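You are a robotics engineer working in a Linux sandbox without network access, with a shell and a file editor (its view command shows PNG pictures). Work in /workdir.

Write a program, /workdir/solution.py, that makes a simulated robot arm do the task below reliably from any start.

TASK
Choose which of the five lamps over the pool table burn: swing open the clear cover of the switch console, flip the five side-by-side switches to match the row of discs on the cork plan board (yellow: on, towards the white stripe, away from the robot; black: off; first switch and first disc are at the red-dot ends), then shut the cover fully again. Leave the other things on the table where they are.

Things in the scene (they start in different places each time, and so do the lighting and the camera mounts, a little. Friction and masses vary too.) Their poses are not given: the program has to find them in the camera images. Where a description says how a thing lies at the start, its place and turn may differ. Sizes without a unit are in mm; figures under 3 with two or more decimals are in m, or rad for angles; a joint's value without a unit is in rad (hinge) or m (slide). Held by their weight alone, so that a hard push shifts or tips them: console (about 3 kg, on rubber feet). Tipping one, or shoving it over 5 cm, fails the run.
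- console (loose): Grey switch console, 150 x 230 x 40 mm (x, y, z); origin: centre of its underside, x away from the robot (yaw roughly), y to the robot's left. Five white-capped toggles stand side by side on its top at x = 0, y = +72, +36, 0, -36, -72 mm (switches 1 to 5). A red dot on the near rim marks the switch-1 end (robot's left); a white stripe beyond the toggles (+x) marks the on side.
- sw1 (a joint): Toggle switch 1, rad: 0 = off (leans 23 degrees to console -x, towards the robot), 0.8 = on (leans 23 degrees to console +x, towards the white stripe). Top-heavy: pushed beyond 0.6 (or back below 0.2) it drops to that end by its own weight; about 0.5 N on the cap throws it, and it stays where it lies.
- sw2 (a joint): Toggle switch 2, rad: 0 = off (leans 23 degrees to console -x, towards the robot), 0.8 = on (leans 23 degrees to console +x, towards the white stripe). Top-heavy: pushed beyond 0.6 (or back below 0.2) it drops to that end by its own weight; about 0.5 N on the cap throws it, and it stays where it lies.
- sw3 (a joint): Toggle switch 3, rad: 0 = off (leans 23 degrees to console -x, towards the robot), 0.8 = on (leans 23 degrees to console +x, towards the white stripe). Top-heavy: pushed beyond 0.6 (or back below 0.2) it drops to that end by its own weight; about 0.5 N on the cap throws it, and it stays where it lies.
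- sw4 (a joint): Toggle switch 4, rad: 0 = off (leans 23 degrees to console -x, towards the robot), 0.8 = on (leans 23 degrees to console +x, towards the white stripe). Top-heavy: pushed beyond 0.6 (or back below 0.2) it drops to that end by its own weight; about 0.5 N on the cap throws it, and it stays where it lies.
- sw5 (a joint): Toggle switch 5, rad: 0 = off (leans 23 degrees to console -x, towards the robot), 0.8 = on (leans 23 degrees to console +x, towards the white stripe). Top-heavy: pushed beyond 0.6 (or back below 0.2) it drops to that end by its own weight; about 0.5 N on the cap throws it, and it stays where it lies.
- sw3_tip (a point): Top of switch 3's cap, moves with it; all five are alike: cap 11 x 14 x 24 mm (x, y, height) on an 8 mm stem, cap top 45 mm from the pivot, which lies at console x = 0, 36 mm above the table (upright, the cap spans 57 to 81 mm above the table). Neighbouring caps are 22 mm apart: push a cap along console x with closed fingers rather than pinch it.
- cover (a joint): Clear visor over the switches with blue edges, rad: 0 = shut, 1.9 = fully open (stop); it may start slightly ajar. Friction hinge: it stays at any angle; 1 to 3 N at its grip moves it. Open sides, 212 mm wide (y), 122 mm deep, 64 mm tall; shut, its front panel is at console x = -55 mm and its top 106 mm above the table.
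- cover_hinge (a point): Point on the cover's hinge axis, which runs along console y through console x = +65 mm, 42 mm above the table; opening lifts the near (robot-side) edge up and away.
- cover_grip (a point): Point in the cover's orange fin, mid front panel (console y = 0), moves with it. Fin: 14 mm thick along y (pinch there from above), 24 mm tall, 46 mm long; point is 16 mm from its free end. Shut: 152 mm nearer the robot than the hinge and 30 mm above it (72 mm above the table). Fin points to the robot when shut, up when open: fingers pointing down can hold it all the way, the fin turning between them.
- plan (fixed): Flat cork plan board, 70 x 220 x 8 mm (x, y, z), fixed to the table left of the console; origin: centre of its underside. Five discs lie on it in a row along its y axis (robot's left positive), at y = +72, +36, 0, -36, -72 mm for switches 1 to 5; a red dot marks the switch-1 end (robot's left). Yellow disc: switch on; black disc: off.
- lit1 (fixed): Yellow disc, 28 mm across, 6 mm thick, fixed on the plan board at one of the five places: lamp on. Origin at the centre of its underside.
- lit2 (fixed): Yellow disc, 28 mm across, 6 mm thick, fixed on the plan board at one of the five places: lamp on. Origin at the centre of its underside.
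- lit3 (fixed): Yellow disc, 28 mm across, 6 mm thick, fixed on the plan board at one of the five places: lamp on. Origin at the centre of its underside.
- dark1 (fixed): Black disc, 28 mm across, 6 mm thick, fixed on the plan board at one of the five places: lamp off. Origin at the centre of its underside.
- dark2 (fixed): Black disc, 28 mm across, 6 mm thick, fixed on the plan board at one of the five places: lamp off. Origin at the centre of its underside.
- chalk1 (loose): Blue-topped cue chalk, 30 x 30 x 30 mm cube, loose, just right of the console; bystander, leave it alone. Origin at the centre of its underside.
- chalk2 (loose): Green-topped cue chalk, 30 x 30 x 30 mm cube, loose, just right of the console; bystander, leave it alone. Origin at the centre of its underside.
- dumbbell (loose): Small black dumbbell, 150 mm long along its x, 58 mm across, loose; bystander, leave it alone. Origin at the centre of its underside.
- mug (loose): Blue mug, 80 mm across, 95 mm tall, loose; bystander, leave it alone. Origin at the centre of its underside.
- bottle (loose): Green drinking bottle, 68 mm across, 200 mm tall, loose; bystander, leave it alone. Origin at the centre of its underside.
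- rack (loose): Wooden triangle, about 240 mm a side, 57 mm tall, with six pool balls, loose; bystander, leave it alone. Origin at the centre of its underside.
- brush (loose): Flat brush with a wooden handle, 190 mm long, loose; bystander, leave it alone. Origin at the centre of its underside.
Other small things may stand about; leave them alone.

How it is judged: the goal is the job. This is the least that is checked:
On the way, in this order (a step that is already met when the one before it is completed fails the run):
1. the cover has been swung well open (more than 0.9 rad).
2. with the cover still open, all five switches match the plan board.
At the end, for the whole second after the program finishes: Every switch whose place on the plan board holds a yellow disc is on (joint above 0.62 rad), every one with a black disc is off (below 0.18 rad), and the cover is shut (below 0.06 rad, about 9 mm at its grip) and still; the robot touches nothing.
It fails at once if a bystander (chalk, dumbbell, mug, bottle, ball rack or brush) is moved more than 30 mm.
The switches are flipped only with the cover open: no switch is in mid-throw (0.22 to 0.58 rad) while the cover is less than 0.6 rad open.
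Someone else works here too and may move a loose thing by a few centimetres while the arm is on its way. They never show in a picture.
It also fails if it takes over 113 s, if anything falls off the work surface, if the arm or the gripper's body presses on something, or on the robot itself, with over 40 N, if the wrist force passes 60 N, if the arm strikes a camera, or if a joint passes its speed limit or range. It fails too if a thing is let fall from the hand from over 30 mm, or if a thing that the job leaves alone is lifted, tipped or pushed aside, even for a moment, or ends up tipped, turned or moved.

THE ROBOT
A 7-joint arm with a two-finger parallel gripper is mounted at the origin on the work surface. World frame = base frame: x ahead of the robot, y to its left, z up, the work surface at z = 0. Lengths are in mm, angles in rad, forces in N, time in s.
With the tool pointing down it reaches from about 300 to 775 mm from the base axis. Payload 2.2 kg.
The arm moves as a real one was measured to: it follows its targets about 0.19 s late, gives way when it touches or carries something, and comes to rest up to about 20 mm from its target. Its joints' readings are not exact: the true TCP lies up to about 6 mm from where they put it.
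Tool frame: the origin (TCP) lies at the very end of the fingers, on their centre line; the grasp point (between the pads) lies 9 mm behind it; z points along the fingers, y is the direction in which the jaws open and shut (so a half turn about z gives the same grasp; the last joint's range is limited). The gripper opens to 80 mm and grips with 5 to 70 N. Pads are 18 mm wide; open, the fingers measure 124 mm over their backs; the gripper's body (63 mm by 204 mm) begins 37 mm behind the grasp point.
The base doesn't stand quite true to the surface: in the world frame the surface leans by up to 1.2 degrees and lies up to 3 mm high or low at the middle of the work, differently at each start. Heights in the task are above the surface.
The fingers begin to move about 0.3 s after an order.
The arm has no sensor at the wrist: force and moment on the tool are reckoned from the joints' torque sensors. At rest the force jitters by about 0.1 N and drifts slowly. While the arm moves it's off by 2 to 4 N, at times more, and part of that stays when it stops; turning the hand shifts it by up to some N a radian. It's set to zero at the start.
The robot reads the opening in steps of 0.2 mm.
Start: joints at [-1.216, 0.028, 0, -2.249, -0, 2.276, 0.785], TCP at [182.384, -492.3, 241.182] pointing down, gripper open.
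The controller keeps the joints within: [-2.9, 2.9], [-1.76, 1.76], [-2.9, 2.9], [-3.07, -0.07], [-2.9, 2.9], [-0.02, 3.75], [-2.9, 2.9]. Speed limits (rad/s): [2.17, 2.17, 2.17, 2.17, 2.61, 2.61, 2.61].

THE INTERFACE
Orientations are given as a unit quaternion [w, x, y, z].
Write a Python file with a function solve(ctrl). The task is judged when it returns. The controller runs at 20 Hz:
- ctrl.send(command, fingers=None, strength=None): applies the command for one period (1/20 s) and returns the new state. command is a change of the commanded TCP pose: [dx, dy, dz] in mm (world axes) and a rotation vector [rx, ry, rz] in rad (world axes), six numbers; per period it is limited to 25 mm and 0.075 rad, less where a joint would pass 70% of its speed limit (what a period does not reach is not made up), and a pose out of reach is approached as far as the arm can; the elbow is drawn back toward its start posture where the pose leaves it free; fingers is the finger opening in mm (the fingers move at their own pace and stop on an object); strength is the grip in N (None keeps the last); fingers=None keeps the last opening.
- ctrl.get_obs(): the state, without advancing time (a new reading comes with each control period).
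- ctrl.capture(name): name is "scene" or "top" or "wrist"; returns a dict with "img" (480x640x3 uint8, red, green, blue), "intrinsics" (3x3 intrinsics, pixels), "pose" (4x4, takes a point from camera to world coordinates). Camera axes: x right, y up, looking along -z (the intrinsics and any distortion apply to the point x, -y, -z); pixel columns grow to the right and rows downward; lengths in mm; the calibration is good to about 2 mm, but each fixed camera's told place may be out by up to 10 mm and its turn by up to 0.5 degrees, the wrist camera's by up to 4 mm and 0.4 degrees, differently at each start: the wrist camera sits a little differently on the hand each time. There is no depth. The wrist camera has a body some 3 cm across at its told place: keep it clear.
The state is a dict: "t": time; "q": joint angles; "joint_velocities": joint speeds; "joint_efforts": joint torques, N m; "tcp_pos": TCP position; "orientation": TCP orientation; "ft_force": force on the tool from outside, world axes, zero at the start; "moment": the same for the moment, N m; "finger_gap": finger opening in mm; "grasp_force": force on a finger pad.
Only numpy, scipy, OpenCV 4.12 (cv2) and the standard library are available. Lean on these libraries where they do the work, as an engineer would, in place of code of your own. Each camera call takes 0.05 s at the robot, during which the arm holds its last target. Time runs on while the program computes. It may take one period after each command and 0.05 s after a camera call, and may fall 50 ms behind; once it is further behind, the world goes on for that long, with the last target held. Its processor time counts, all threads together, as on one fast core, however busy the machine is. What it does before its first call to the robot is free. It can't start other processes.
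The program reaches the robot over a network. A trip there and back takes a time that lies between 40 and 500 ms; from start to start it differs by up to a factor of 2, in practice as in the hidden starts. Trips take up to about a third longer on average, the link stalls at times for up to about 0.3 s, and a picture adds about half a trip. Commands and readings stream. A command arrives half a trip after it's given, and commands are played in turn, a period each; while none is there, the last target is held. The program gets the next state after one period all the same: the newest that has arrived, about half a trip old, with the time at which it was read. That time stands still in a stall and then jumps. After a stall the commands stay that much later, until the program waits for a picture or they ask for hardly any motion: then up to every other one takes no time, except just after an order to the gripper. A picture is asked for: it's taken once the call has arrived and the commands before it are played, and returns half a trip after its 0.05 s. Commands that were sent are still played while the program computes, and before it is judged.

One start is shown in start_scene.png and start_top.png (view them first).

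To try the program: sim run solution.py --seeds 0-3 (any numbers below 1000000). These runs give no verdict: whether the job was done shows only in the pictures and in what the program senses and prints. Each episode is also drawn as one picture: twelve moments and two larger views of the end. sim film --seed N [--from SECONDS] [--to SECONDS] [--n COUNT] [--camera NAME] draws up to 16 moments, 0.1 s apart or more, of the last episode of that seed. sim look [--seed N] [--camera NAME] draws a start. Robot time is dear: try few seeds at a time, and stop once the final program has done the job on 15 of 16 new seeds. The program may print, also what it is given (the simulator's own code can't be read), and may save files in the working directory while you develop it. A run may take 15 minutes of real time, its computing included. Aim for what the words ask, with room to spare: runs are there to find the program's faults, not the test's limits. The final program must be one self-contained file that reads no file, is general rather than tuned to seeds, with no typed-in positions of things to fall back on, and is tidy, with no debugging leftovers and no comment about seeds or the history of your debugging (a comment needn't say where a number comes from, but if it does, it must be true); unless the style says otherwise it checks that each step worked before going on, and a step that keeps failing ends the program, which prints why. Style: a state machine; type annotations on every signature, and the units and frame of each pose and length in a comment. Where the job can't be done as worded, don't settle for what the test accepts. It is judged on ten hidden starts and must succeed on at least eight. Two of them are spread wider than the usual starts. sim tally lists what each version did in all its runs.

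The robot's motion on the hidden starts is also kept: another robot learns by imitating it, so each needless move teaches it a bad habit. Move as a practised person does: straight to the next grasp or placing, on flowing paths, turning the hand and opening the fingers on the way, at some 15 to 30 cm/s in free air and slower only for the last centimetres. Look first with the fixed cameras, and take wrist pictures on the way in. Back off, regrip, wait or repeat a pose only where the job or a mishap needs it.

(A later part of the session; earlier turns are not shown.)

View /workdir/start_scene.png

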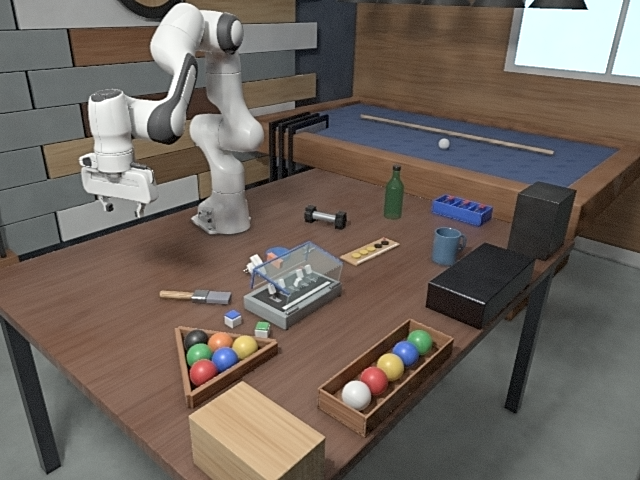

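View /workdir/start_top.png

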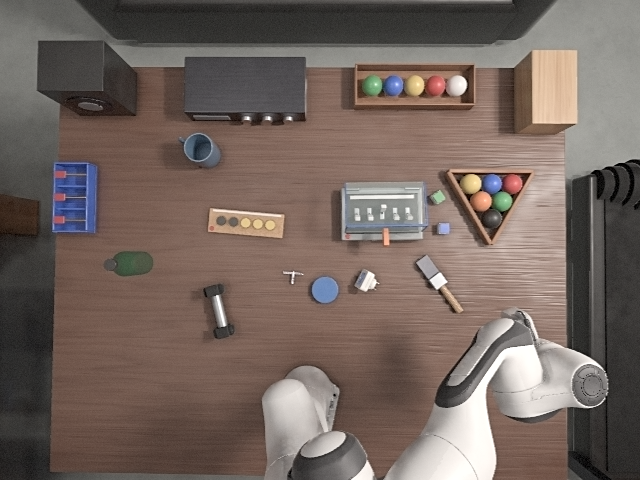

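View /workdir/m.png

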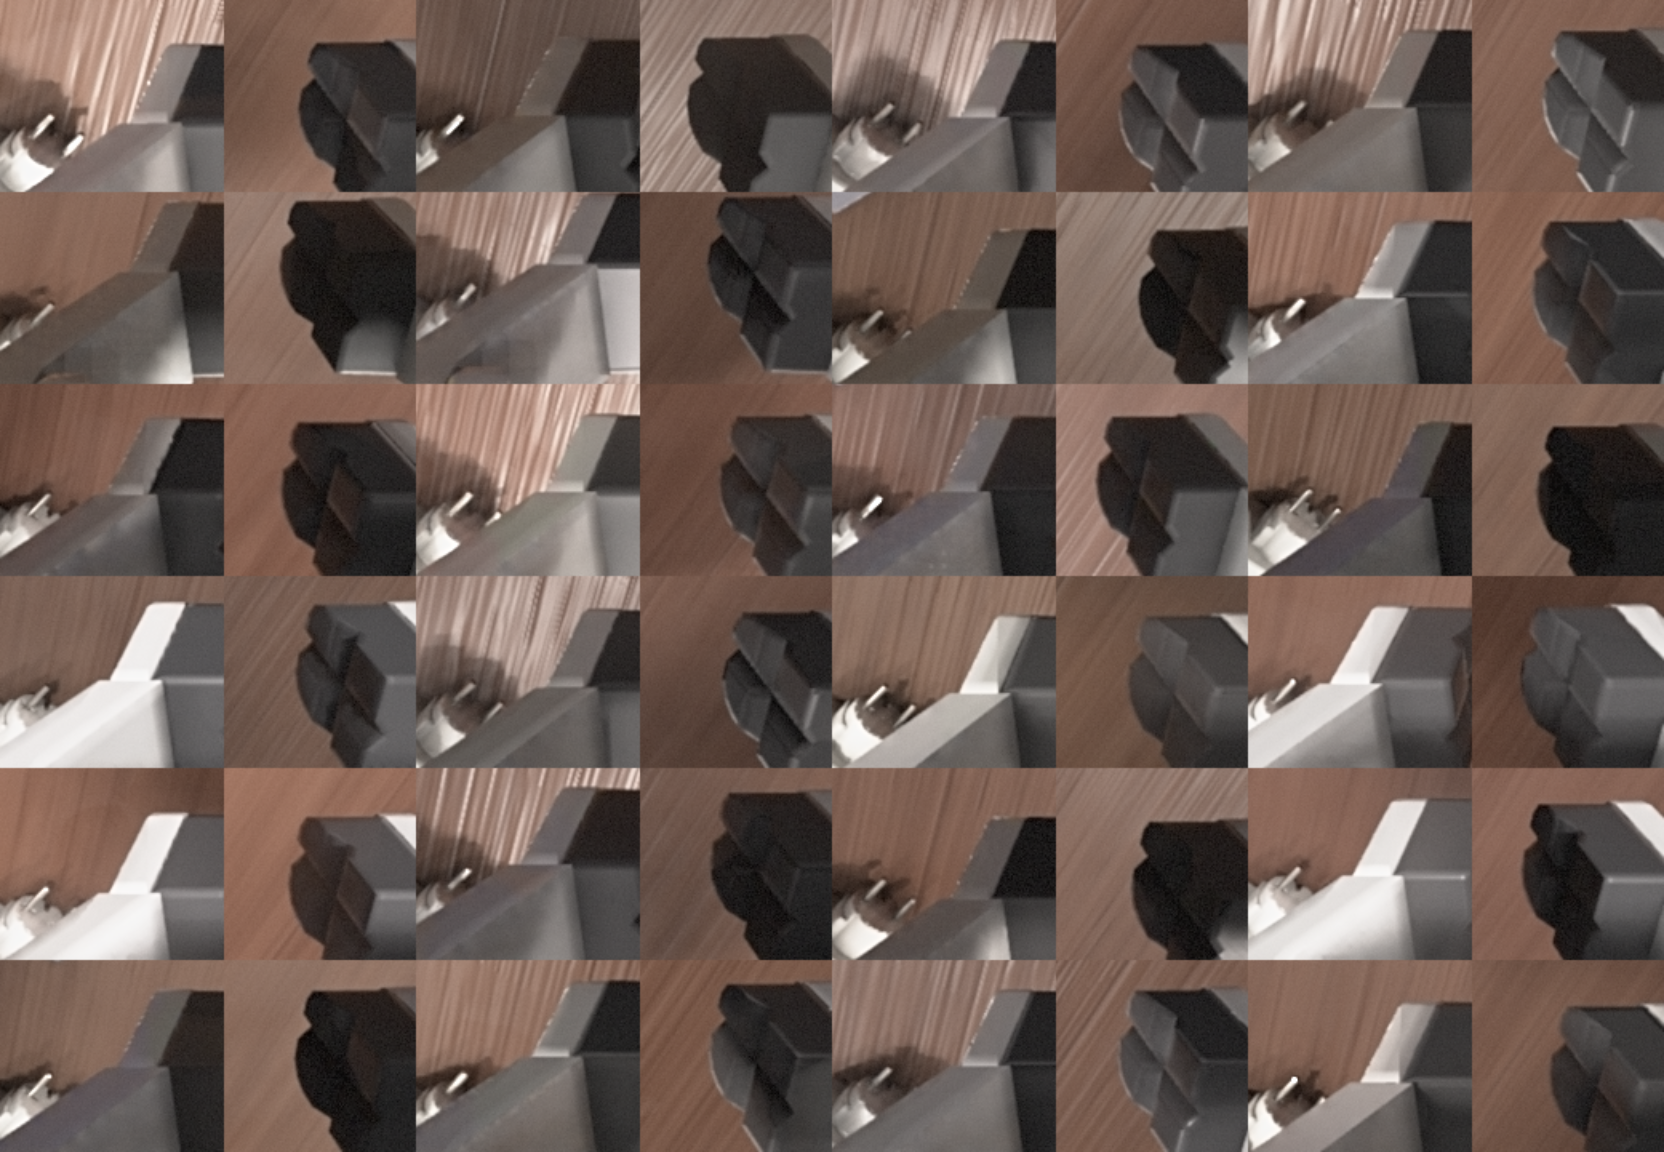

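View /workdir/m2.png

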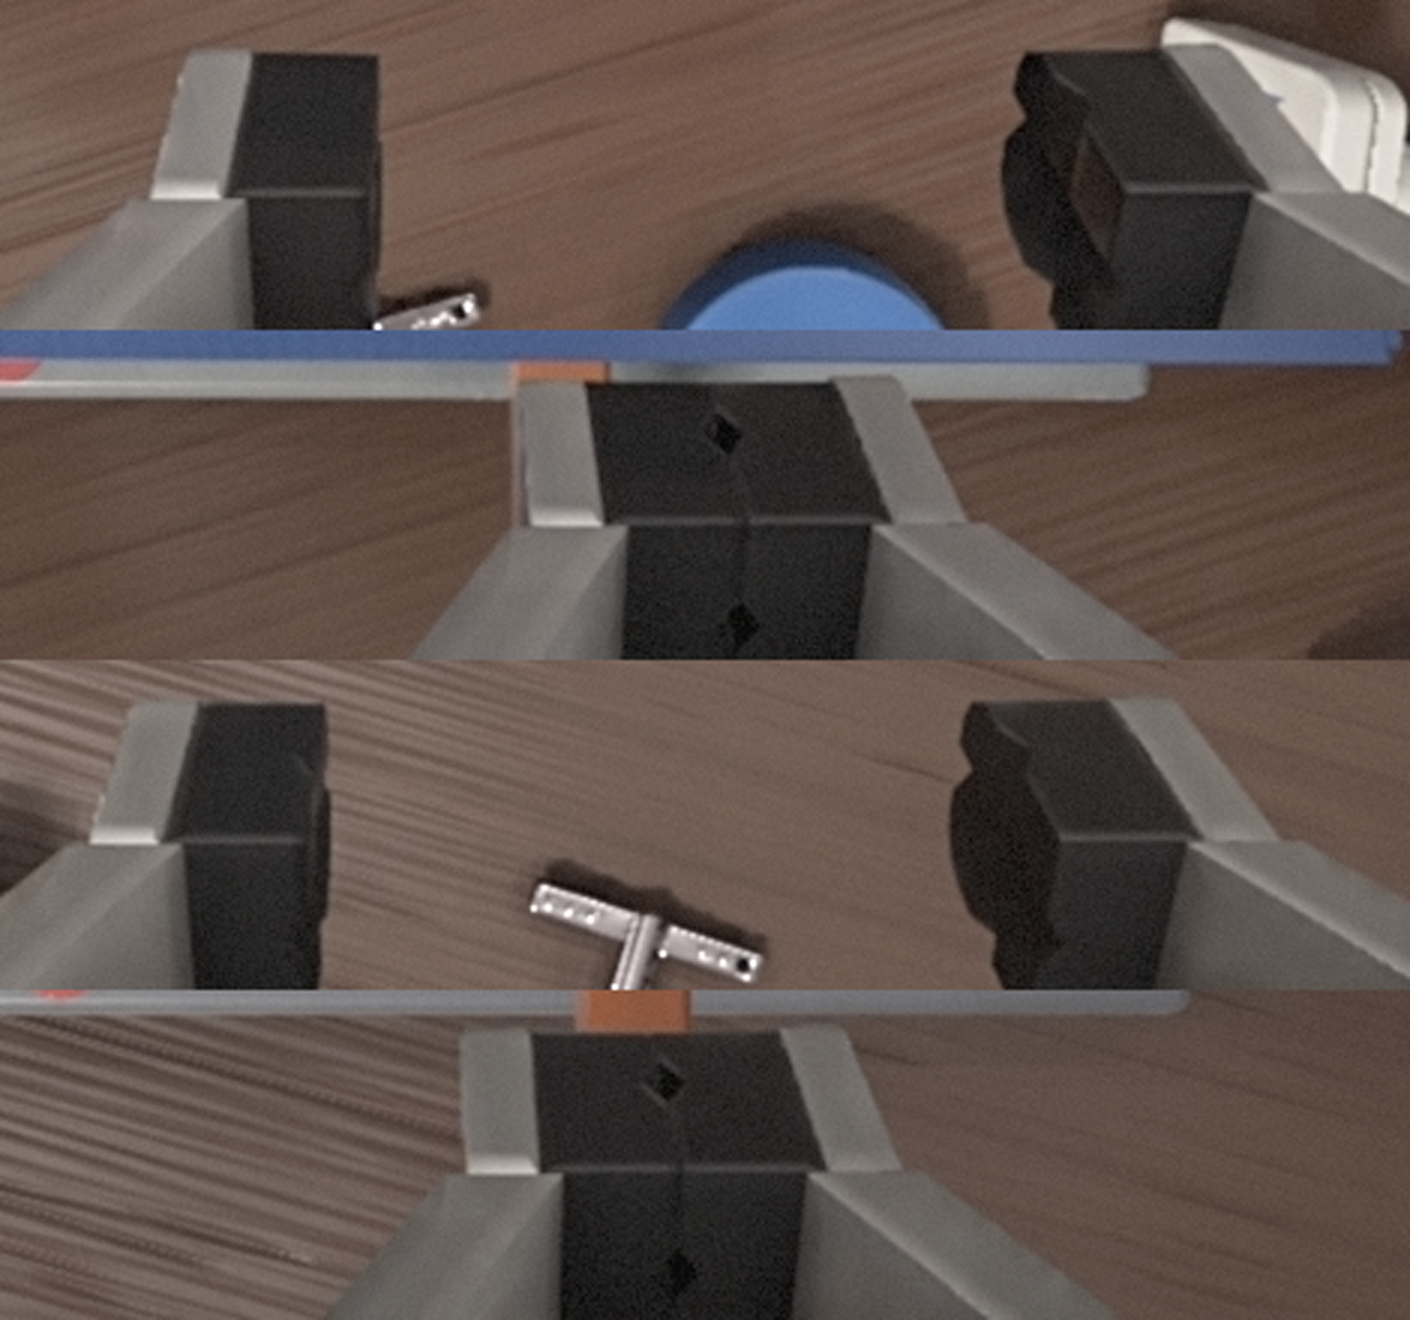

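```bash
cd /workdir; cat > kin.py <<'E'
import numpy as np,pickle
from scipy.spatial.transform import Rotation as Rot
np.set_printoptions(precision=2,suppress=True,linewidth=200)
DH=[(0,.333,0),(0,0,-np.pi/2),(0,.316,np.pi/2),(.0825,0,np.pi/2),(-.0825,.384,-np.pi/2),(0,0,np.pi/2),(.088,0,np.pi/2)]
def fk(q,L=.107+.1124):
    T=np.eye(4);Z=[];O=[]
    for (a,d,al),t in zip(DH,q):
        ca,sa,c,s=np.cos(al),np.sin(al),np.cos(t),np.sin(t)
        T=T@np.array([[c,-s,0,a],[s*ca,c*ca,-sa,-sa*d],[s*sa,c*sa,ca,ca*d],[0,0,0,1]]);Z.append(T[:3,2]);O.append(T[:3,3])
    p=T[:3,3]+T[:3,2]*L;R=T[:3,:3]@Rot.from_euler('z',-np.pi/4).as_matrix()
    J=np.array([np.r_[np.cross(z,p-o),z] for z,o in zip(Z,O)]).T
    return p,R,J
Q0=np.array([-1.216,0.028,0,-2.249,0,2.276,0.785])
def step(q,p,R,k):
    for it in range(3):
        p0,R0,J=fk(q);e=np.r_[p-p0,Rot.from_matrix(R@R0.T).as_rotvec()]
        Ji=J.T@np.linalg.inv(J@J.T+1e-5*np.eye(6))
        q=q+Ji@e+(np.eye(7)-Ji@J)@(Q0-q)*k*(it==0)
    return q
if __name__=='__main__':
    print(fk(Q0)[0])
    for f in (2,3):
        caps,log,_=pickle.load(open(f'data/q{f}.pkl','rb'))
        idx=(75,115,160,230,330)
        for i in idx:print('real',log[i][2]['q'])
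        for k in (0,.02,.1):
            q=Q0.copy()
            for i,(p,qq,o) in enumerate(log):
                q=step(q,p/1000,Rot.from_quat(qq,scalar_first=True).as_matrix(),k)
                if i in idx:print(k,q)
E
python3 kin.py
```

```text
[ 0.18 -0.49  0.24]
real [-0.46 -0.36  0.47 -2.81  0.13  2.9   0.95]
real [-0.57 -0.21  0.55 -2.88 -0.12  3.11  1.17]
real [-0.57 -0.07  0.45 -2.68 -0.36  3.06  1.29]
real [-0.2   0.06  0.19 -2.49 -0.63  2.95  1.65]
real [-0.26 -0.05  0.01 -2.7  -0.23  3.07  1.04]
0 [-0.57 -0.37  0.62 -2.8   0.3   2.9   0.85]
0 [-0.69 -0.23  0.77 -2.89  0.24  3.13  0.93]
0 [-1.08 -0.12  1.03 -2.68 -0.03  3.04  1.07]
0 [-1.89 -0.15  1.96 -2.51 -0.11  2.98  1.27]
0 [-1.03 -0.07  0.85 -2.7   0.11  3.09  0.78]
0.02 [-0.52 -0.36  0.56 -2.8   0.22  2.91  0.9 ]
0.02 [-0.65 -0.22  0.69 -2.89  0.09  3.14  1.04]
0.02 [-0.9  -0.09  0.82 -2.67 -0.21  3.04  1.2 ]
0.02 [-0.69  0.08  0.68 -2.47 -0.73  2.9   1.72]
0.02 [-0.72 -0.05  0.49 -2.7  -0.06  3.09  0.91]
0.1 [-0.49 -0.35  0.51 -2.81  0.17  2.91  0.94]
0.1 [-0.64 -0.22  0.66 -2.89  0.03  3.14  1.08]
0.1 [-0.79 -0.08  0.7  -2.67 -0.28  3.04  1.26]
0.1 [-0.51  0.07  0.5  -2.47 -0.69  2.91  1.69]
0.1 [-0.72 -0.05  0.5  -2.7  -0.06  3.1   0.91]
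real [-0.05 -0.34  0.34 -2.8   0.44  2.89  0.39]
real [ 0.2  -0.17  0.12 -2.88  0.45  3.13  0.39]
real [ 0.12 -0.06  0.14 -2.69  0.19  3.09  0.57]
real [ 0.19  0.02  0.15 -2.59 -0.25  3.06  1.07]
real [ 0.22 -0.   -0.07 -2.62  0.51  3.04  0.17]
0 [-0.18 -0.35  0.51 -2.79  0.58  2.89  0.31]
0 [-0.01 -0.17  0.41 -2.85  0.78  3.12  0.14]
0 [-0.31 -0.07  0.6  -2.67  0.33  3.05  0.49]
0 [-0.53  0.03  0.86 -2.56 -0.37  3.02  1.19]
0 [-0.55  0.    0.71 -2.61  0.51  3.04  0.17]
0.02 [-0.11 -0.34  0.43 -2.79  0.5   2.9   0.37]
0.02 [ 0.1  -0.17  0.28 -2.87  0.65  3.14  0.24]
0.02 [-0.25 -0.07  0.54 -2.67  0.31  3.05  0.5 ]
0.02 [-0.45  0.03  0.78 -2.57 -0.35  3.02  1.18]
0.02 [-0.5   0.    0.66 -2.61  0.51  3.04  0.17]
0.1 [-0.06 -0.33  0.38 -2.8   0.46  2.91  0.4 ]
0.1 [ 0.18 -0.17  0.17 -2.88  0.53  3.15  0.33]
0.1 [-0.33 -0.07  0.62 -2.67  0.34  3.05  0.48]
0.1 [-0.41  0.03  0.74 -2.57 -0.35  3.02  1.17]
0.1 [-0.53  0.    0.69 -2.61  0.51  3.04  0.17]
```

```bash
cd /workdir; cat > kin2.py <<'E'
from kin import *
def grip(th): return np.array([65-152*np.cos(th)+30*np.sin(th),0,42+152*np.sin(th)+30*np.cos(th)-8])
def run(cx,cy,yaw,t0,t1,ts,flip=0):
    W=[([-100,0,190],t0,2.6),(grip(0),t0,1)]+[(grip(t),t0+(t1-t0)*t/1.85,.2) for t in np.linspace(.185,1.85,10)]
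    W+=[([110,0,215],t1,.4),([30,0,200],ts,.6),([-40,72,100],ts,.8),([-40,72,70],ts,.3),([0,72,70],ts,.5),([0,72,100],ts,.3),([40,0,100],ts,.5),([40,0,70],ts,.3),([0,0,70],ts,.5),([0,0,100],ts,.3),([-40,-72,100],ts,.5),([-40,-72,70],ts,.3),([0,-72,70],ts,.5),([30,0,220],t1,1),(grip(1.85),t1,.8)]
    W+=[(grip(t),t0+(t1-t0)*t/1.85,.2) for t in np.linspace(1.665,0,10)]
    q=Q0.copy();p,R,_=fk(q);s=np.array([-1.216,0.]);Q=[]
    for l,t,T in W:
        p1=(np.array([cx,cy,0])+Rot.from_euler('z',yaw).apply(l))/1000;s1=np.array([yaw+np.pi*flip,t]);n=int(round(T*20))
        for i in range(1,n+1):
            u=i/n;a=s+(s1-s)*u
            q=step(q,p+(p1-p)*u,Rot.from_euler('ZYX',[a[0],-a[1],np.pi]).as_matrix(),.2);Q.append(q)
        p,s=p1,s1
    Q=np.array(Q)[52:];v=abs(np.diff(Q,axis=0))*20
    print((cx,cy,yaw),'vmax',v.max(0),'path',v.sum(0)/20,'q4 %.2f q6 %.2f q7 %.2f'%(Q[:,3].min(),Q[:,5].max(),Q[:,6].min()))
for cfg in ((.44,.44,.44),(.15,.3,.35),(0,0,0,1)):
    print(cfg)
    for P in ((520,-170,.3),(520,-170,-.3),(520,130,-.3),(490,0,.3),(560,0,.3),(470,-200,.45),(600,150,-.45)): run(*P,*cfg)
E
python3 kin2.py
```

```text
(0.44, 0.44, 0.44)
(520, -170, 0.3) vmax [1.46 1.1  1.31 0.68 3.81 1.08 3.43] path [5.87 2.87 5.32 3.1  5.16 2.63 4.42] q4 -2.70 q6 3.33 q7 -1.12
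(520, -170, -0.3) vmax [6.98 0.93 7.09 1.82 7.05 1.01 6.93] path [6.16 3.61 5.74 3.69 7.13 3.19 5.98] q4 -2.84 q6 3.53 q7 -1.10
(520, 130, -0.3) vmax [1.37 0.7  1.45 0.52 1.54 0.46 1.12] path [4.71 3.25 4.34 2.88 5.45 3.08 4.55] q4 -2.76 q6 3.31 q7 0.16
(490, 0, 0.3) vmax [2.73 2.52 3.01 1.4  5.87 2.14 5.57] path [6.32 5.61 5.83 4.32 8.62 5.5  8.28] q4 -2.96 q6 4.24 q7 -1.70
(560, 0, 0.3) vmax [1.99 1.5  1.98 0.94 5.38 1.41 4.76] path [5.45 3.2  5.18 3.44 4.58 3.15 3.93] q4 -2.70 q6 3.43 q7 -0.88
(470, -200, 0.45) vmax [1.37 0.64 1.21 0.57 3.16 0.58 2.41] path [5.36 2.84 5.25 2.37 5.63 2.19 5.13] q4 -2.66 q6 3.09 q7 -1.43
(600, 150, -0.45) vmax [0.63 0.57 0.63 0.55 1.36 0.47 0.92] path [2.83 2.59 2.21 2.97 3.31 2.14 2.56] q4 -2.43 q6 2.95 q7 0.58
(0.15, 0.3, 0.35)
(520, -170, 0.3) vmax [0.85 0.52 0.78 0.52 1.52 0.57 1.12] path [3.12 3.27 2.56 2.94 3.76 2.52 3.23] q4 -2.67 q6 3.21 q7 -0.16
(520, -170, -0.3) vmax [1.47 0.49 1.32 0.6  1.32 0.47 1.08] path [2.95 3.28 2.74 3.21 2.92 2.75 2.61] q4 -2.67 q6 3.26 q7 0.68
(520, 130, -0.3) vmax [0.77 0.61 0.94 0.5  1.45 0.45 1.13] path [2.92 3.27 3.08 2.79 4.66 1.76 4.39] q4 -2.62 q6 2.97 q7 1.44
(490, 0, 0.3) vmax [1.53 0.66 1.59 0.54 1.81 0.63 1.55] path [4.59 3.87 4.3  2.98 5.32 2.99 4.11] q4 -2.82 q6 3.38 q7 0.16
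(560, 0, 0.3) vmax [1.08 0.5  1.01 0.6  0.83 0.5  0.6 ] path [3.25 3.19 2.82 3.21 2.96 2.65 2.52] q4 -2.60 q6 3.26 q7 0.26
(470, -200, 0.45) vmax [1.63 0.88 1.51 0.54 3.21 0.73 2.66] path [3.93 3.41 3.68 2.4  5.29 2.66 4.65] q4 -2.71 q6 3.16 q7 -1.00
(600, 150, -0.45) vmax [0.6  0.39 0.66 0.54 0.86 0.45 0.75] path [2.07 2.66 2.24 2.89 2.1  1.89 2.81] q4 -2.36 q6 2.88 q7 1.70
(0, 0, 0, 1)
(520, -170, 0.3) vmax [1.02 0.8  0.92 0.54 1.53 0.46 1.1 ] path [4.54 2.52 3.72 3.32 2.6  2.27 1.86] q4 -2.49 q6 2.65 q7 -3.10
(520, -170, -0.3) vmax [1.05 0.7  1.12 0.64 1.44 0.48 1.03] path [3.6  3.11 3.13 3.76 2.72 2.61 2.09] q4 -2.56 q6 2.71 q7 -2.40
(520, 130, -0.3) vmax [0.82 0.78 0.73 0.54 1.49 0.36 1.04] path [3.49 2.88 3.39 3.21 3.   2.29 2.79] q4 -2.54 q6 2.64 q7 -1.74
(490, 0, 0.3) vmax [2.2  1.08 2.2  0.54 2.36 1.03 1.72] path [6.16 2.62 5.71 3.28 3.16 2.61 2.36] q4 -2.72 q6 2.82 q7 -2.75
(560, 0, 0.3) vmax [1.01 0.86 0.86 0.65 1.61 0.39 1.13] path [4.01 2.65 3.35 3.7  2.6  2.37 1.87] q4 -2.50 q6 2.63 q7 -2.73
(470, -200, 0.45) vmax [1.3  0.85 1.4  0.55 1.78 0.58 1.29] path [5.68 2.32 5.02 2.82 2.84 2.35 2.03] q4 -2.55 q6 2.71 q7 -3.38
(600, 150, -0.45) vmax [0.49 0.56 0.47 0.66 0.79 0.37 0.52] path [2.02 2.64 1.85 3.56 1.84 2.25 2.34] q4 -2.21 q6 2.50 q7 -1.52
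```

```bash
cd /workdir; cat > t3.py <<'E'
import numpy as np,pickle
from scipy.signal import lfilter
for k in (2,3):
    caps,log,_=pickle.load(open(f'data/q{k}.pkl','rb'))
    L=0;ts=[]
    for p,q,o in log:
        L=max(L+.05,o['t']);ts.append(L)
    ts=np.array(ts);P=np.array([l[0] for l in log]);t=np.array([l[2]['t'] for l in log]);M=np.array([l[2]['tcp_pos'] for l in log])
    g=np.arange(-1,25,.01);C=np.stack([np.interp(g,ts,P[:,i]) for i in range(3)],1)
    for tau in (.01,.05,.1,.15,.2):
        a=np.exp(-.01/tau);F=lfilter([1-a],[1,-a],C-C[0],axis=0)+C[0]
        r=[(np.sqrt(np.mean((np.stack([np.interp(t-d,g,F[:,i]) for i in range(3)],1)-M)**2)),d) for d in np.arange(0,.6,.01)]
        print(k,tau,min(r))
    print([round(c['obs']['t'],2) for c in caps], np.round(np.diff(t)[:60],2))
E
python3 t3.py
cat > vis.py <<'E'
import cv2,numpy as np
from scipy.optimize import least_squares
from scipy.spatial.transform import Rotation
def transform(T,P): return P@T[:3,:3].T+T[:3,3]
def project(c,P):
    T=c['pose'];K=c['intrinsics'];q=(P-T[:3,3])@T[:3,:3]
    return np.stack([K[0,0]*q[...,0]/-q[...,2]+K[0,2],K[1,1]*q[...,1]/q[...,2]+K[1,2]],-1)
def sample(im,uv):
    m=uv.reshape(-1,uv.shape[-2],2).astype('f4')
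    r=cv2.remap(im,m,None,cv2.INTER_LINEAR,borderMode=cv2.BORDER_CONSTANT,borderValue=(np.nan,)*4)
    return r.reshape(uv.shape[:-1]+im.shape[2:])
E
cat > t4.py <<'E'
from vis import *
import pickle
# pad outline statistics over the start pictures
K=np.array([[473.60035842,0,318.97645481],[0,473.60035842,234.84775133],[0,0,1]])
T=np.array([[0,.93676,.34997,76.49],[1,0,0,-18.06],[0,.34997,-.93676,-92.32],[0,0,0,1]])
c={'pose':T,'intrinsics':K}
r=[]
for s in range(24):
    im=cv2.imread(f'data/w{s}.png').astype('f4').max(2); im=np.log(cv2.GaussianBlur(im,(0,0),.8)+20)
    o=[]
    for sg in (-1,1):
        top=project(c,np.array([[8.5,sg*(40.25+y),-1] for y in np.linspace(2,7,6)]))
        sid=project(c,np.array([[8.5,sg*(40.25+8.5),z] for z in np.linspace(-3,-15,8)]))
        inn=project(c,np.array([[8.5,sg*(40.25),z] for z in np.linspace(-1.5,-4,3)]))
        D=np.stack(np.meshgrid(np.arange(-30,30,.5),np.arange(-20,35,.5)),-1).reshape(-1,1,2)
        f=lambda p,n:np.nan_to_num(np.clip(sample(im,p+D+n)-sample(im,p+D-n),-.4,.4)).mean(1)
        sc=f(top,np.array([0,-1.]))+f(sid,np.array([sg,0.]))+f(inn,np.array([-sg,0.]))*.5
        o+=[*D[sc.argmax(),0],sc.max()]
    r.append(o)
np.set_printoptions(precision=2,suppress=True);r=np.array(r);print(r,r.mean(0),r.std(0))
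E
python3 t4.py
```

```text
2 0.01 (np.float64(3.4367502856995196), np.float64(0.38))
2 0.05 (np.float64(3.444492005414018), np.float64(0.34))
2 0.1 (np.float64(3.5117529492557993), np.float64(0.29))
2 0.15 (np.float64(3.690513078510995), np.float64(0.24))
2 0.2 (np.float64(4.0122876408780055), np.float64(0.19))
[0.21, 3.37, 4.73, 7.04, 7.36, 9.97, 15.93, 19.31] [0.05 0.06 0.06 0.04 0.07 0.04 0.03 0.04 0.07 0.06 0.06 0.03 0.04 0.07
 0.03 0.05 0.06 0.04 0.05 0.07 0.06 0.05 0.03 0.07 0.06 0.03 0.07 0.03
 0.07 0.03 0.05 0.07 0.05 0.05 0.02 0.08 0.03 0.07 0.02 0.08 0.06 0.02
 0.08 0.04 0.04 0.06 0.05 0.06 0.03 0.05 0.06 0.04 0.06 0.03 0.08 0.38
 0.03 0.07 0.06 0.04]
3 0.01 (np.float64(3.8623390705056706), np.float64(0.4))
3 0.05 (np.float64(3.882556917038335), np.float64(0.37))
3 0.1 (np.float64(3.979626836381891), np.float64(0.32))
3 0.15 (np.float64(4.200525425837499), np.float64(0.27))
3 0.2 (np.float64(4.575694468626427), np.float64(0.22))
[0.24, 3.48, 4.91, 7.28, 7.62, 10.23, 16.21, 19.59] [0.07 0.04 0.02 0.07 0.04 0.05 0.07 0.01 0.05 0.09 0.06 0.05 0.02 0.08
 0.05 0.03 0.05 0.07 0.04 0.06 0.03 0.05 0.04 0.05 0.05 0.07 0.05 0.03
 0.05 0.07 0.05 0.05 0.05 0.02 0.05 0.03 0.1  0.05 0.05 0.04 0.05 0.06
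 0.05 0.05 0.05 0.04 0.05 0.06 0.03 0.07 0.05 0.05 0.05 0.05 0.04 0.44
 0.05 0.05 0.06 0.03]
[[  0.5   15.     0.8   15.5   13.5    0.5 ]
 [-19.5   12.5    0.64  -0.5   10.5    0.54]
 [ -2.    14.5    0.82   8.5   16.5    0.6 ]
 [ -7.     5.5    0.82  13.5    8.     0.5 ]
 [ -3.5   -5.5    0.65   5.    -7.5    0.53]
 [  0.   -12.5    0.81  14.5   -9.5    0.48]
 [ -2.5   10.     0.83   3.    12.5    0.5 ]
 [-12.     5.5    0.71   8.     5.5    0.61]
 [-12.5    9.5    0.84   0.5   11.     0.62]
 [ -0.5    7.5    0.8   19.5    7.5    0.44]
 [-14.     8.     0.76  -7.5    7.5    0.62]
 [  1.    12.     0.72  10.    13.5    0.52]
 [-10.5    4.5    0.63  -3.5    5.5    0.31]
 [  0.5    9.5    0.8   20.    11.     0.48]
 [ -2.5   13.     0.71  15.    12.5    0.42]
 [-28.     7.     0.55  -4.5    2.     0.34]
 [-10.5   16.     0.52  10.5   17.5    0.39]
 [-15.5    2.     0.7   12.5    2.5    0.48]
 [ -5.    19.5    0.81  -2.    21.     0.48]
 [-14.5    6.     0.54   0.     9.5    0.59]
 [ -8.     8.     0.69  -2.5    8.     0.51]
 [ -6.     0.     0.76  15.     2.5    0.53]
 [  1.5    6.5    0.71   5.5    6.     0.61]
 [ -9.    14.     0.68  18.    16.5    0.53]] [-7.48  7.83  0.72  7.25  8.48  0.5 ] [7.29 6.85 0.09 8.14 7.03 0.08]
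```

```bash
cd /workdir; cat > solution.py <<'E'
"""Open the console's cover, set its five switches to the plan board, shut the cover.

Lengths are in mm, angles in rad, times in s, forces in N. Frames:
  world    the robot's base: x ahead, y left, z up.
  console  origin at the centre of its underside: x away from the robot, y left, z up.
  cover    origin on the hinge axis; its axes are the console's when the cover is shut.
  board    origin at the centre of the plan board's underside, axes as for the console.
  tool     origin at the TCP, z along the fingers, y along the jaws' travel.
A "hand pose" is [x, y, z, yaw, tilt, roll]: the TCP in the world frame (mm) and the hand's
turn from pointing straight down (rad); positive tilt points the fingers away from the robot.
"""
from __future__ import annotations

import itertools
from dataclasses import dataclass
from enum import Enum, auto
from typing import Any, Callable, Sequence

import cv2
import numpy as np
from scipy.ndimage import convolve1d
from scipy.optimize import least_squares
from scipy.spatial.transform import Rotation

Array = np.ndarray
Picture = dict[str, Any]  # as ctrl.capture gives it; "pose" takes camera to world, mm
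Pattern = tuple[bool, ...]  # switches 1 to 5, True = on

# The console and the board (mm; console frame unless said otherwise).
ROW_Y = (72.0, 36.0, 0.0, -36.0, -72.0)  # switches 1 to 5; also the discs, board frame
DECK_Z = 40.5  # the markings on the console's top
STRIPE = (42.0, 52.0, 90.0)  # white stripe: near x, far x, half width
PANEL = (-56.5, 56.5, 102.5)  # dark panel: near x, far x, half width
RED_DOT = (-65.0, 97.0, 7.0)  # x, y, radius
PIVOT_Z = 36.0  # the switches' pivots
LEAN = 0.4  # rad, a switch's lean from upright at either end
HINGE = np.array([65.0, 0.0, 42.0])
FIN_HOLD = np.array([-152.0, 0.0, 31.0])  # cover frame: where the pads pinch the fin
FIN_THICKNESS = 14.0
BAR = (-122.0, -116.0, 65.0, 107.0)  # cover frame, blue front bar: near x, far x, top z, half width
DISC_TOP_Z = 14.0  # board frame
DISC_RADIUS = 14.0

# The hand.
GRASP_DEPTH = 9.0  # mm from the TCP back to the grasp point
FIN_OPENING = 56.0  # mm between the fingers before and after pinching the fin
GRIP_FORCE = 15.0  # N: light, so that the fin can turn between the pads
TILT = 0.24  # rad: keeps the hand's body off the cover and aims the camera at the console
PULL_TILT = 0.36  # rad: keeps the camera off the open cover while reaching behind a cap

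# Motion.
PERIOD = 0.05  # s
FAST, BRISK, SWING, SLOW = 280.0, 190.0, 160.0, 75.0  # mm/s
TURN_RATE = 0.9  # rad/s
FORCE_LIMIT = 22.0  # N of change within one move
OPEN_ANGLE = 1.9  # rad, the cover's stop
SHUT_AIM = -0.04  # rad: aimed past shut, as the arm gives way
SHUT_ENOUGH = 0.04  # rad
MAX_TRIES = 3  # of each step
TIME_LIMIT = 100.0  # s


class StepFailed(Exception):
    """A step did not work; the message says how."""


# ---------------------------------------------------------------------------- geometry

def rigid(position: Sequence[float], turn: Rotation) -> Array:
    """4x4 transform from a position (mm) and a rotation, both in the parent frame."""
    matrix = np.eye(4)
    matrix[:3, :3], matrix[:3, 3] = turn.as_matrix(), position
    return matrix


def transform(matrix: Array, points: Array) -> Array:
    """Points (..., 3; mm) taken from a transform's child frame to its parent frame."""
    return points @ matrix[:3, :3].T + matrix[:3, 3]


def yaw_of(matrix: Array) -> float:
    """Heading (rad) of a transform's x axis in its parent frame."""
    return float(np.arctan2(matrix[1, 0], matrix[0, 0]))


def cover_frame(angle: float) -> Array:
    """Cover-to-console transform (mm) at an opening angle (rad)."""
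    return rigid(HINGE, Rotation.from_euler("y", angle))


def hand_turn(pose: Array) -> Rotation:
    """Tool-to-world rotation of a hand pose."""
    return Rotation.from_euler("ZYX", [pose[3], -pose[4], pose[5] + np.pi])


def hand_pose(state: dict[str, Any]) -> Array:
    """The hand pose that a robot state reports."""
    turn = Rotation.from_quat(state["orientation"], scalar_first=True)
    yaw, pitch, roll = (turn * Rotation.from_euler("x", -np.pi)).as_euler("ZYX")
    return np.r_[state["tcp_pos"], yaw, -pitch, roll]


# ------------------------------------------------------------------------------ vision

def project(picture: Picture, points: Array) -> Array:
    """Pixels (..., 2) of world points (..., 3; mm)."""
    k = picture["intrinsics"]
    x, y, z = np.moveaxis(transform(np.linalg.inv(picture["pose"]), points), -1, 0)
    return np.stack([k[0, 2] - k[0, 0] * x / z, k[1, 2] + k[1, 1] * y / z], -1)


def back_project(picture: Picture, pixel: Array, height: float) -> Array:
    """The world point (mm) seen at a pixel, given its world z (mm)."""
    ray = np.linalg.solve(picture["intrinsics"], np.r_[pixel, 1.0]) * [1, -1, -1]
    ray, origin = picture["pose"][:3, :3] @ ray, picture["pose"][:3, 3]
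    return origin + ray * (height - origin[2]) / ray[2]


def sample(image: Array, pixels: Array) -> Array:
    """A float image's values at pixels (..., n, 2); NaN outside the image."""
    where = pixels.reshape(-1, pixels.shape[-2], 2).astype(np.float32)
    values = cv2.remap(image, where, None, cv2.INTER_LINEAR,
                       borderMode=cv2.BORDER_CONSTANT, borderValue=(np.nan,) * 4)
    return values.reshape(pixels.shape[:-1] + image.shape[2:])


def whiteness(picture: Picture) -> Array:
    """Log of the dimmest colour channel: high on white and grey, with shadows as mere offsets."""
    red, green, blue = cv2.split(picture["img"])
    dimmest = cv2.min(cv2.min(red, green), blue).astype(np.float32)
    return cv2.log(cv2.GaussianBlur(dimmest, (0, 0), 0.8) + 20.0)


def plane_grid(half_x: float, half_y: float, step: float, z: float) -> Array:
    """Points (rows, columns, 3; mm) of a level grid centred on a frame's z axis."""
    xs, ys = (np.arange(-round(h / step), round(h / step) + 1) * step for h in (half_x, half_y))
    x, y = np.meshgrid(xs, ys, indexing="ij")
    return np.stack([x, y, np.full_like(x, z)], -1)


def board_look(grid: Array, pattern: Pattern) -> Array:
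    """Rough RGB colours of the plan board, with a pattern of discs, at board points (mm)."""
    x, y = grid[..., 0], grid[..., 1]
    colours = np.full(grid.shape, (125.0, 95.0, 85.0))
    colours[(abs(x) < 35) & (abs(y) < 110)] = (200, 155, 120)
    colours[(abs(x - 28) < 3) & (abs(y) < 100)] = (235, 225, 220)
    for disc_y, lit in zip(ROW_Y, pattern):
        colours[np.hypot(x, y - disc_y) < DISC_RADIUS] = (230, 205, 110) if lit else (80, 78, 75)
    return colours


def read_plan(picture: Picture) -> Pattern:
    """The plan: of all boards that three yellow blobs could belong to, the one that looks right."""
    hsv = cv2.cvtColor(picture["img"], cv2.COLOR_RGB2HSV)
    yellow = cv2.inRange(hsv, (19, 55, 110), (38, 255, 255))
    yellow = cv2.morphologyEx(yellow, cv2.MORPH_OPEN, np.ones((3, 3), np.uint8))
    _, _, stats, centres = cv2.connectedComponentsWithStats(yellow)
    discs = []  # world frame, mm
    for area, centre in zip(stats[1:, cv2.CC_STAT_AREA], centres[1:]):
        here, right, down = (back_project(picture, centre + d, DISC_TOP_Z)
                             for d in ((0, 0), (1, 0), (0, 1)))
        size = area * np.linalg.norm(np.cross(right - here, down - here))  # mm^2
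        if 0.25 < size / (np.pi * DISC_RADIUS ** 2) < 1.8:
            discs.append(here)
    discs.sort(key=lambda disc: -disc[1])

    image, grid = picture["img"].astype(np.float32), plane_grid(44, 120, 2.5, 0.0)
    scores: dict[Pattern, float] = {}
    for left, right in itertools.combinations(discs, 2):
        along = left - right
        turn = Rotation.from_euler("z", np.arctan2(-along[0], along[1]))
        for places in itertools.combinations(range(5), 3):
            pattern = tuple(i in places for i in range(5))
            for i, j in itertools.combinations(places, 2):
                if abs(np.linalg.norm(along) - (ROW_Y[i] - ROW_Y[j])) > 8:
                    continue
                centre = (left + right) / 2 - turn.apply([0, (ROW_Y[i] + ROW_Y[j]) / 2, 0])
                seen = sample(image, project(picture, transform(rigid(centre, turn), grid)))
                model = board_look(grid, pattern).astype(np.float32)
                score = cv2.matchTemplate(np.nan_to_num(seen), model, cv2.TM_CCOEFF_NORMED)[0, 0]
                scores[pattern] = max(float(score), scores.get(pattern, 0.0))
    best, second = (sorted(scores.values(), reverse=True) + [0.0, 0.0])[:2]
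    if best < 0.6 or best - second < 0.04:
        raise StepFailed(f"the plan board can't be read (matches {best:.2f} and {second:.2f})")
    return max(scores, key=scores.get)


def search_console(picture: Picture, around: Array, reach: tuple[float, float],
                   turn_range: float) -> Array:
    """Rough console-to-world transform (mm), by matching a template of the console's top.

    The search spans +-reach (x, y; mm) and +-turn_range (rad) in the frame `around`.
    """
    step, half = 3.0, 138.0  # mm: the grid's pitch, and half the template's side
    grid = plane_grid(reach[0] + half, reach[1] + half, step, DECK_Z)
    seen = sample(whiteness(picture), project(picture, transform(around, grid)))
    if np.isnan(seen).all():
        raise StepFailed("the console is out of view")
    seen = np.where(np.isnan(seen), np.nanmedian(seen), seen).astype(np.float32)
    seen -= cv2.GaussianBlur(seen, (0, 0), 8)
    patch = plane_grid(half, half, step, 0.0)
    x, y = patch[..., 0], abs(patch[..., 1])
    model = np.zeros(x.shape, np.float32)
    model[(abs(x) < 75) & (y < 115)] = 0.5
    model[(abs(x) < PANEL[1]) & (y < PANEL[2])] = 0.15
    model[(x > STRIPE[0] - 1) & (x < STRIPE[1]) & (y < STRIPE[2])] = 0.9
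    model -= cv2.GaussianBlur(model, (0, 0), 8)
    middle = len(model) // 2
    matches = []
    for turn in np.arange(-turn_range, turn_range + 0.01, 0.04):
        warp = cv2.getRotationMatrix2D((middle, middle), np.degrees(turn), 1.0)
        turned = cv2.warpAffine(model, warp, model.shape)
        _, score, _, (column, row) = cv2.minMaxLoc(
            cv2.matchTemplate(seen, turned, cv2.TM_CCOEFF_NORMED))
        matches.append((score, turn, row + middle, column + middle))
    score, turn, row, column = max(matches)
    if score < 0.25:
        raise StepFailed(f"the console was not found (match {score:.2f})")
    return around @ rigid([*grid[row, column, :2], 0.0], Rotation.from_euler("z", turn))


def deck_edges() -> tuple[Array, Array]:
    """Points on the markings' edges (console frame, mm) and unit normals to the brighter side."""
    points, normals = [], []
    for (near, far, half), outward in ((STRIPE, -1.0), (PANEL, 1.0)):
        for side, x in ((-1.0, near), (1.0, far)):
            for y in np.linspace(4 - half, half - 4, 24):
                points.append((x, y, DECK_Z))
                normals.append((side * outward, 0, 0))
            for along in np.linspace(near + 3, far - 3, 6 + int((far - near) / 10)):
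                points.append((along, side * half, DECK_Z))
                normals.append((0, side * outward, 0))
    for angle in np.linspace(0, 2 * np.pi, 16, endpoint=False):
        normals.append((np.cos(angle), np.sin(angle), 0))
        points.append(np.array([*RED_DOT[:2], DECK_Z]) + RED_DOT[2] * np.array(normals[-1]))
    return np.array(points), np.array(normals)


def refine_console(picture: Picture, rough: Array) -> Array:
    """Console-to-world transform (mm), fitted to the edges of its markings in a close picture."""
    image = whiteness(picture)
    points, normals = deck_edges()

    def placed(change: Array) -> Array:
        """`rough` after a shift (mm) and a rotation vector (rad) in its own frame."""
        return rough @ rigid(change[:3], Rotation.from_rotvec(change[3:]))

    def misfit(change: Array, model: Array, found: Array, across: Array) -> Array:
        """Pixel distances from the model's edges to those found, and a pull towards level."""
        pixels = project(picture, transform(placed(change), model))
        return np.r_[((pixels - found) * across).sum(1), placed(change)[2, :2] / 0.006]

    change = np.zeros(6)
    for radius in (12, 6, 3):  # pixels
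        pixels = project(picture, transform(placed(change), points))
        across = project(picture, transform(placed(change), points + normals)) - pixels
        across /= np.linalg.norm(across, axis=1, keepdims=True)
        offsets = np.arange(-radius - 1, radius + 1.1, 0.25)
        profile = sample(image, pixels[:, None] + offsets[:, None] * across[:, None])
        rise = np.nan_to_num(profile[:, 8:] - profile[:, :-8])
        good = rise.max(1) > 0.06
        if good.sum() < 50:
            raise StepFailed("too little of the console's markings is in view")
        found = pixels + offsets[4 + rise.argmax(1), None] * across
        fit = least_squares(misfit, change, args=(points[good], found[good], across[good]),
                            loss="cauchy", f_scale=radius / 4, x_scale=[1, 1, 1, .01, .01, .01],
                            max_nfev=12)
        change = fit.x
    if (abs(fit.fun[:-2]) < 1.2).sum() < 55:
        raise StepFailed("the console's markings don't fit the picture")
    return placed(change)


def measure_cover(picture: Picture, console: Array) -> float:
    """Opening (rad) of a shut or ajar cover, from its blue front bar; console is console-to-world."""
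    colour = cv2.GaussianBlur(picture["img"], (0, 0), 0.8).astype(np.float32) + 20.0
    blueness = cv2.log(colour[..., 2] / colour[..., 0])
    near, far, top, half = BAR
    ys = np.linspace(-half + 10, half - 10, 30)
    lines = np.array([[(x, y, top) for y in ys] for x in (far + 1.0, far - 1.0, (near + far) / 2)])
    angles = np.arange(-0.06, 0.9, 0.004)
    turns = Rotation.from_euler("y", angles[:, None]).as_matrix()
    swept = np.einsum("aij,lnj->alni", turns, lines) + HINGE
    beyond, within, middle = np.moveaxis(
        sample(blueness, project(picture, transform(console, swept))), 1, 0)
    scores = np.nan_to_num(within + middle - 2 * beyond).mean(1)
    if scores.max() < 0.25:
        raise StepFailed("the cover's blue edge was not found")
    return float(angles[scores.argmax()])


def read_switches(picture: Picture, console: Array) -> Pattern:
    """For each switch, the end at which a white cap stands out; console is console-to-world."""
    image = whiteness(picture)
    cap = np.array(list(itertools.product((-5.5, 5.5), (-7.0, 7.0), (21.0, 45.0))))  # from the pivot
    pattern = []
    for number, y in enumerate(ROW_Y, 1):
        contrast = []
        for lean in (-LEAN, LEAN):
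            place = console @ rigid([0, y, PIVOT_Z], Rotation.from_euler("y", lean))
            outline = cv2.convexHull(project(picture, transform(place, cap)).astype(np.float32))[:, 0]
            rim = np.linspace(outline, np.roll(outline, 1, 0), 8)
            inner, outer = (sample(image, outline.mean(0) + scale * (rim - outline.mean(0)))
                            for scale in (0.7, 1.25))
            contrast.append(float(np.median(np.nan_to_num(inner - outer))))
        if abs(contrast[1] - contrast[0]) < 0.08:
            raise StepFailed(f"switch {number} can't be read")
        pattern.append(contrast[1] > contrast[0])
    return tuple(pattern)


def measure_mount(picture: Picture, mount: Array, gap: float) -> Array:
    """The wrist camera's shift from its told place (tool frame, mm), from where the pads appear.

    mount is the told camera-to-tool transform (mm), gap the finger opening (mm).
    """
    brightest = picture["img"].max(2).astype(np.float32)
    image = cv2.log(cv2.GaussianBlur(brightest, (0, 0), 0.8) + 20.0)
    dark, light = [], []  # tool frame, mm: just inside and just outside the black pads' outline
    for side in (-1.0, 1.0):
        for start, end, out in (((8.5, 2.0, -4.0), (8.5, 8.0, -4.0), (0, 0, 0.5)),
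                                ((8.5, 9.2, -6.0), (8.5, 9.2, -16.0), (0, 0.3, 0)),
                                ((7.0, 7.9, -18.3), (2.0, 7.9, -18.3), (0, 0.3, 0))):
            line = np.linspace(start, end, 4) + [0, gap / 2, 0]
            dark.append((line - out) * [1, side, 1])
            light.append((line + out) * [1, side, 1])
    outline = np.array([np.vstack(dark), np.vstack(light)])
    in_tool = {**picture, "pose": mount}
    shift = np.zeros(3)
    for half, count in ((4.8, 17), (0.6, 7)):
        steps = np.linspace(-half, half, count)
        shifts = shift + np.array(list(itertools.product(steps, repeat=3)))
        seen = sample(image, project(in_tool, outline - shifts[:, None, None]))
        scores = np.clip(np.nan_to_num(seen[:, 1] - seen[:, 0]), -0.3, 0.3).mean(1)
        shift = shifts[(scores - 0.0005 * (shifts ** 2).sum(1)).argmax()]
    return shift if scores.max() > 0.1 else np.zeros(3)


# ------------------------------------------------------------------------------ motion

class Arm:
    """Streams smooth paths and trims out the arm's steady offset from its targets.

    A Kalman filter compares each reading with the target sent one delay earlier; its state is
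    the offset (as a hand pose: mm, rad) and the delay (s).
    """

    OFFSET_NOISE = np.array([4.0, 4.0, 4.0, 0.015, 0.015, 0.015])  # of one reading, from friction

    def __init__(self, ctrl: Any) -> None:
        self.ctrl = ctrl
        self.state: dict[str, Any] = ctrl.get_obs()
        self.pose = hand_pose(self.state)  # the hand pose that is wanted now
        self.clock = float(self.state["t"])
        self.times = [self.clock]  # when each of the targets was sent
        self.targets = [self.pose.copy()]  # hand poses
        self.estimate = np.r_[np.zeros(6), 0.45]
        self.covariance = np.diag(np.r_[0.2 * self.OFFSET_NOISE, 0.2] ** 2)

    def target_at(self, time: float) -> Array:
        """The hand pose that was the target at a time (s)."""
        times, targets = self.times[-60:], np.array(self.targets[-60:])
        return np.array([np.interp(time, times, column) for column in targets.T])

    def learn(self) -> None:
        """Updates the offset and the delay from the newest reading."""
        then = self.state["t"] - self.estimate[6]
        velocity = (self.target_at(then + PERIOD) - self.target_at(then - PERIOD)) / (2 * PERIOD)
        surprise = hand_pose(self.state) - self.target_at(then) - self.estimate[:6]
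        jacobian = np.c_[np.eye(6), -velocity]
        self.covariance += np.diag(np.r_[0.03 * self.OFFSET_NOISE, 0.012] ** 2)
        noise = np.diag(self.OFFSET_NOISE ** 2) + np.outer(velocity, velocity) * 0.03 ** 2
        gain = self.covariance @ jacobian.T @ np.linalg.inv(
            jacobian @ self.covariance @ jacobian.T + noise)
        self.estimate += gain @ surprise
        self.estimate[6] = np.clip(self.estimate[6], 0.15, 1.3)
        self.covariance -= gain @ jacobian @ self.covariance

    def step(self, pose: Array, fingers: float | None, free: bool) -> None:
        """One period towards a hand pose; fingers in mm. Only a free hand's offset is learned."""
        target, last, read_at = pose - self.estimate[:6], self.targets[-1], self.state["t"]
        turn = (hand_turn(target) * hand_turn(last).inv()).as_rotvec()
        self.state = self.ctrl.send(np.r_[target[:3] - last[:3], turn], fingers=fingers,
                                    strength=None if fingers is None else GRIP_FORCE)
        self.pose, self.clock = pose, max(self.clock + PERIOD, self.state["t"])
        self.times.append(self.clock)
        self.targets.append(target)
        if free and self.state["t"] > read_at:
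            self.learn()

    def follow(self, legs: Sequence[tuple[Array, float]], fingers: float | None = None,
               fingers_leg: int = 0, free: bool = True, blend: float = 0.35) -> None:
        """Flows through legs of (hand pose, speed in mm/s), rounding corners over `blend` s.

        The fingers are ordered to an opening (mm) as leg number `fingers_leg` begins.
        """
        poses = np.array([self.pose] + [pose for pose, _ in legs])
        moves = np.diff(poses, axis=0)
        spans = np.maximum(np.linalg.norm(moves[:, :3], axis=1) / [speed for _, speed in legs],
                           np.linalg.norm(moves[:, 3:], axis=1) / TURN_RATE)
        knots = blend / 2 + np.r_[0.0, np.cumsum(spans + 1e-6)]
        times = np.arange(PERIOD, knots[-1] + blend / 2 + PERIOD, PERIOD)
        path = np.stack([np.interp(times, knots, column) for column in poses.T], 1)
        window = np.hanning(2 * round(blend / PERIOD / 2) + 3)[1:-1]
        path = convolve1d(path, window / window.sum(), axis=0, mode="nearest")
        order_at = np.searchsorted(times, knots[fingers_leg] - blend / 2)
        resting_force = np.array(self.state["ft_force"])
        for i, pose in enumerate(path):
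            self.step(pose, fingers if i == order_at else None, free)
            force = np.linalg.norm(self.state["ft_force"])
            if force > max(FORCE_LIMIT, np.linalg.norm(resting_force) + 10):
                self.give_way()
                raise StepFailed(f"the hand met a force of {force:.0f} N")

    def give_way(self) -> None:
        """Takes the target back to where the hand is."""
        for pose in np.linspace(self.pose, hand_pose(self.state), 7)[1:]:
            self.step(pose, None, False)

    def hold(self, duration: float, fingers: float | None = None,
             until: Callable[[dict[str, Any]], bool] | None = None) -> None:
        """Stays put for a duration (s), or until a state passes a test; fingers in mm."""
        for i in range(round(duration / PERIOD)):
            self.step(self.pose, fingers if i == 0 else None, False)
            if until is not None and until(self.state):
                return

    def look(self, camera: str) -> Picture:
        """Takes a picture, keeping count of the time that passes."""
        picture = self.ctrl.capture(camera)
        self.state = self.ctrl.get_obs()
        self.clock = max(self.clock + PERIOD, self.state["t"])
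        self.times.append(self.clock)
        self.targets.append(self.targets[-1])
        return picture


# ----------------------------------------------------------------------------- the job

class State(Enum):
    SURVEY = auto()
    APPROACH = auto()
    GRASP_TO_OPEN = auto()
    OPEN = auto()
    INSPECT = auto()
    FLIP = auto()
    GRASP_TO_SHUT = auto()
    SHUT = auto()
    CONFIRM = auto()
    DONE = auto()
E
echo
```

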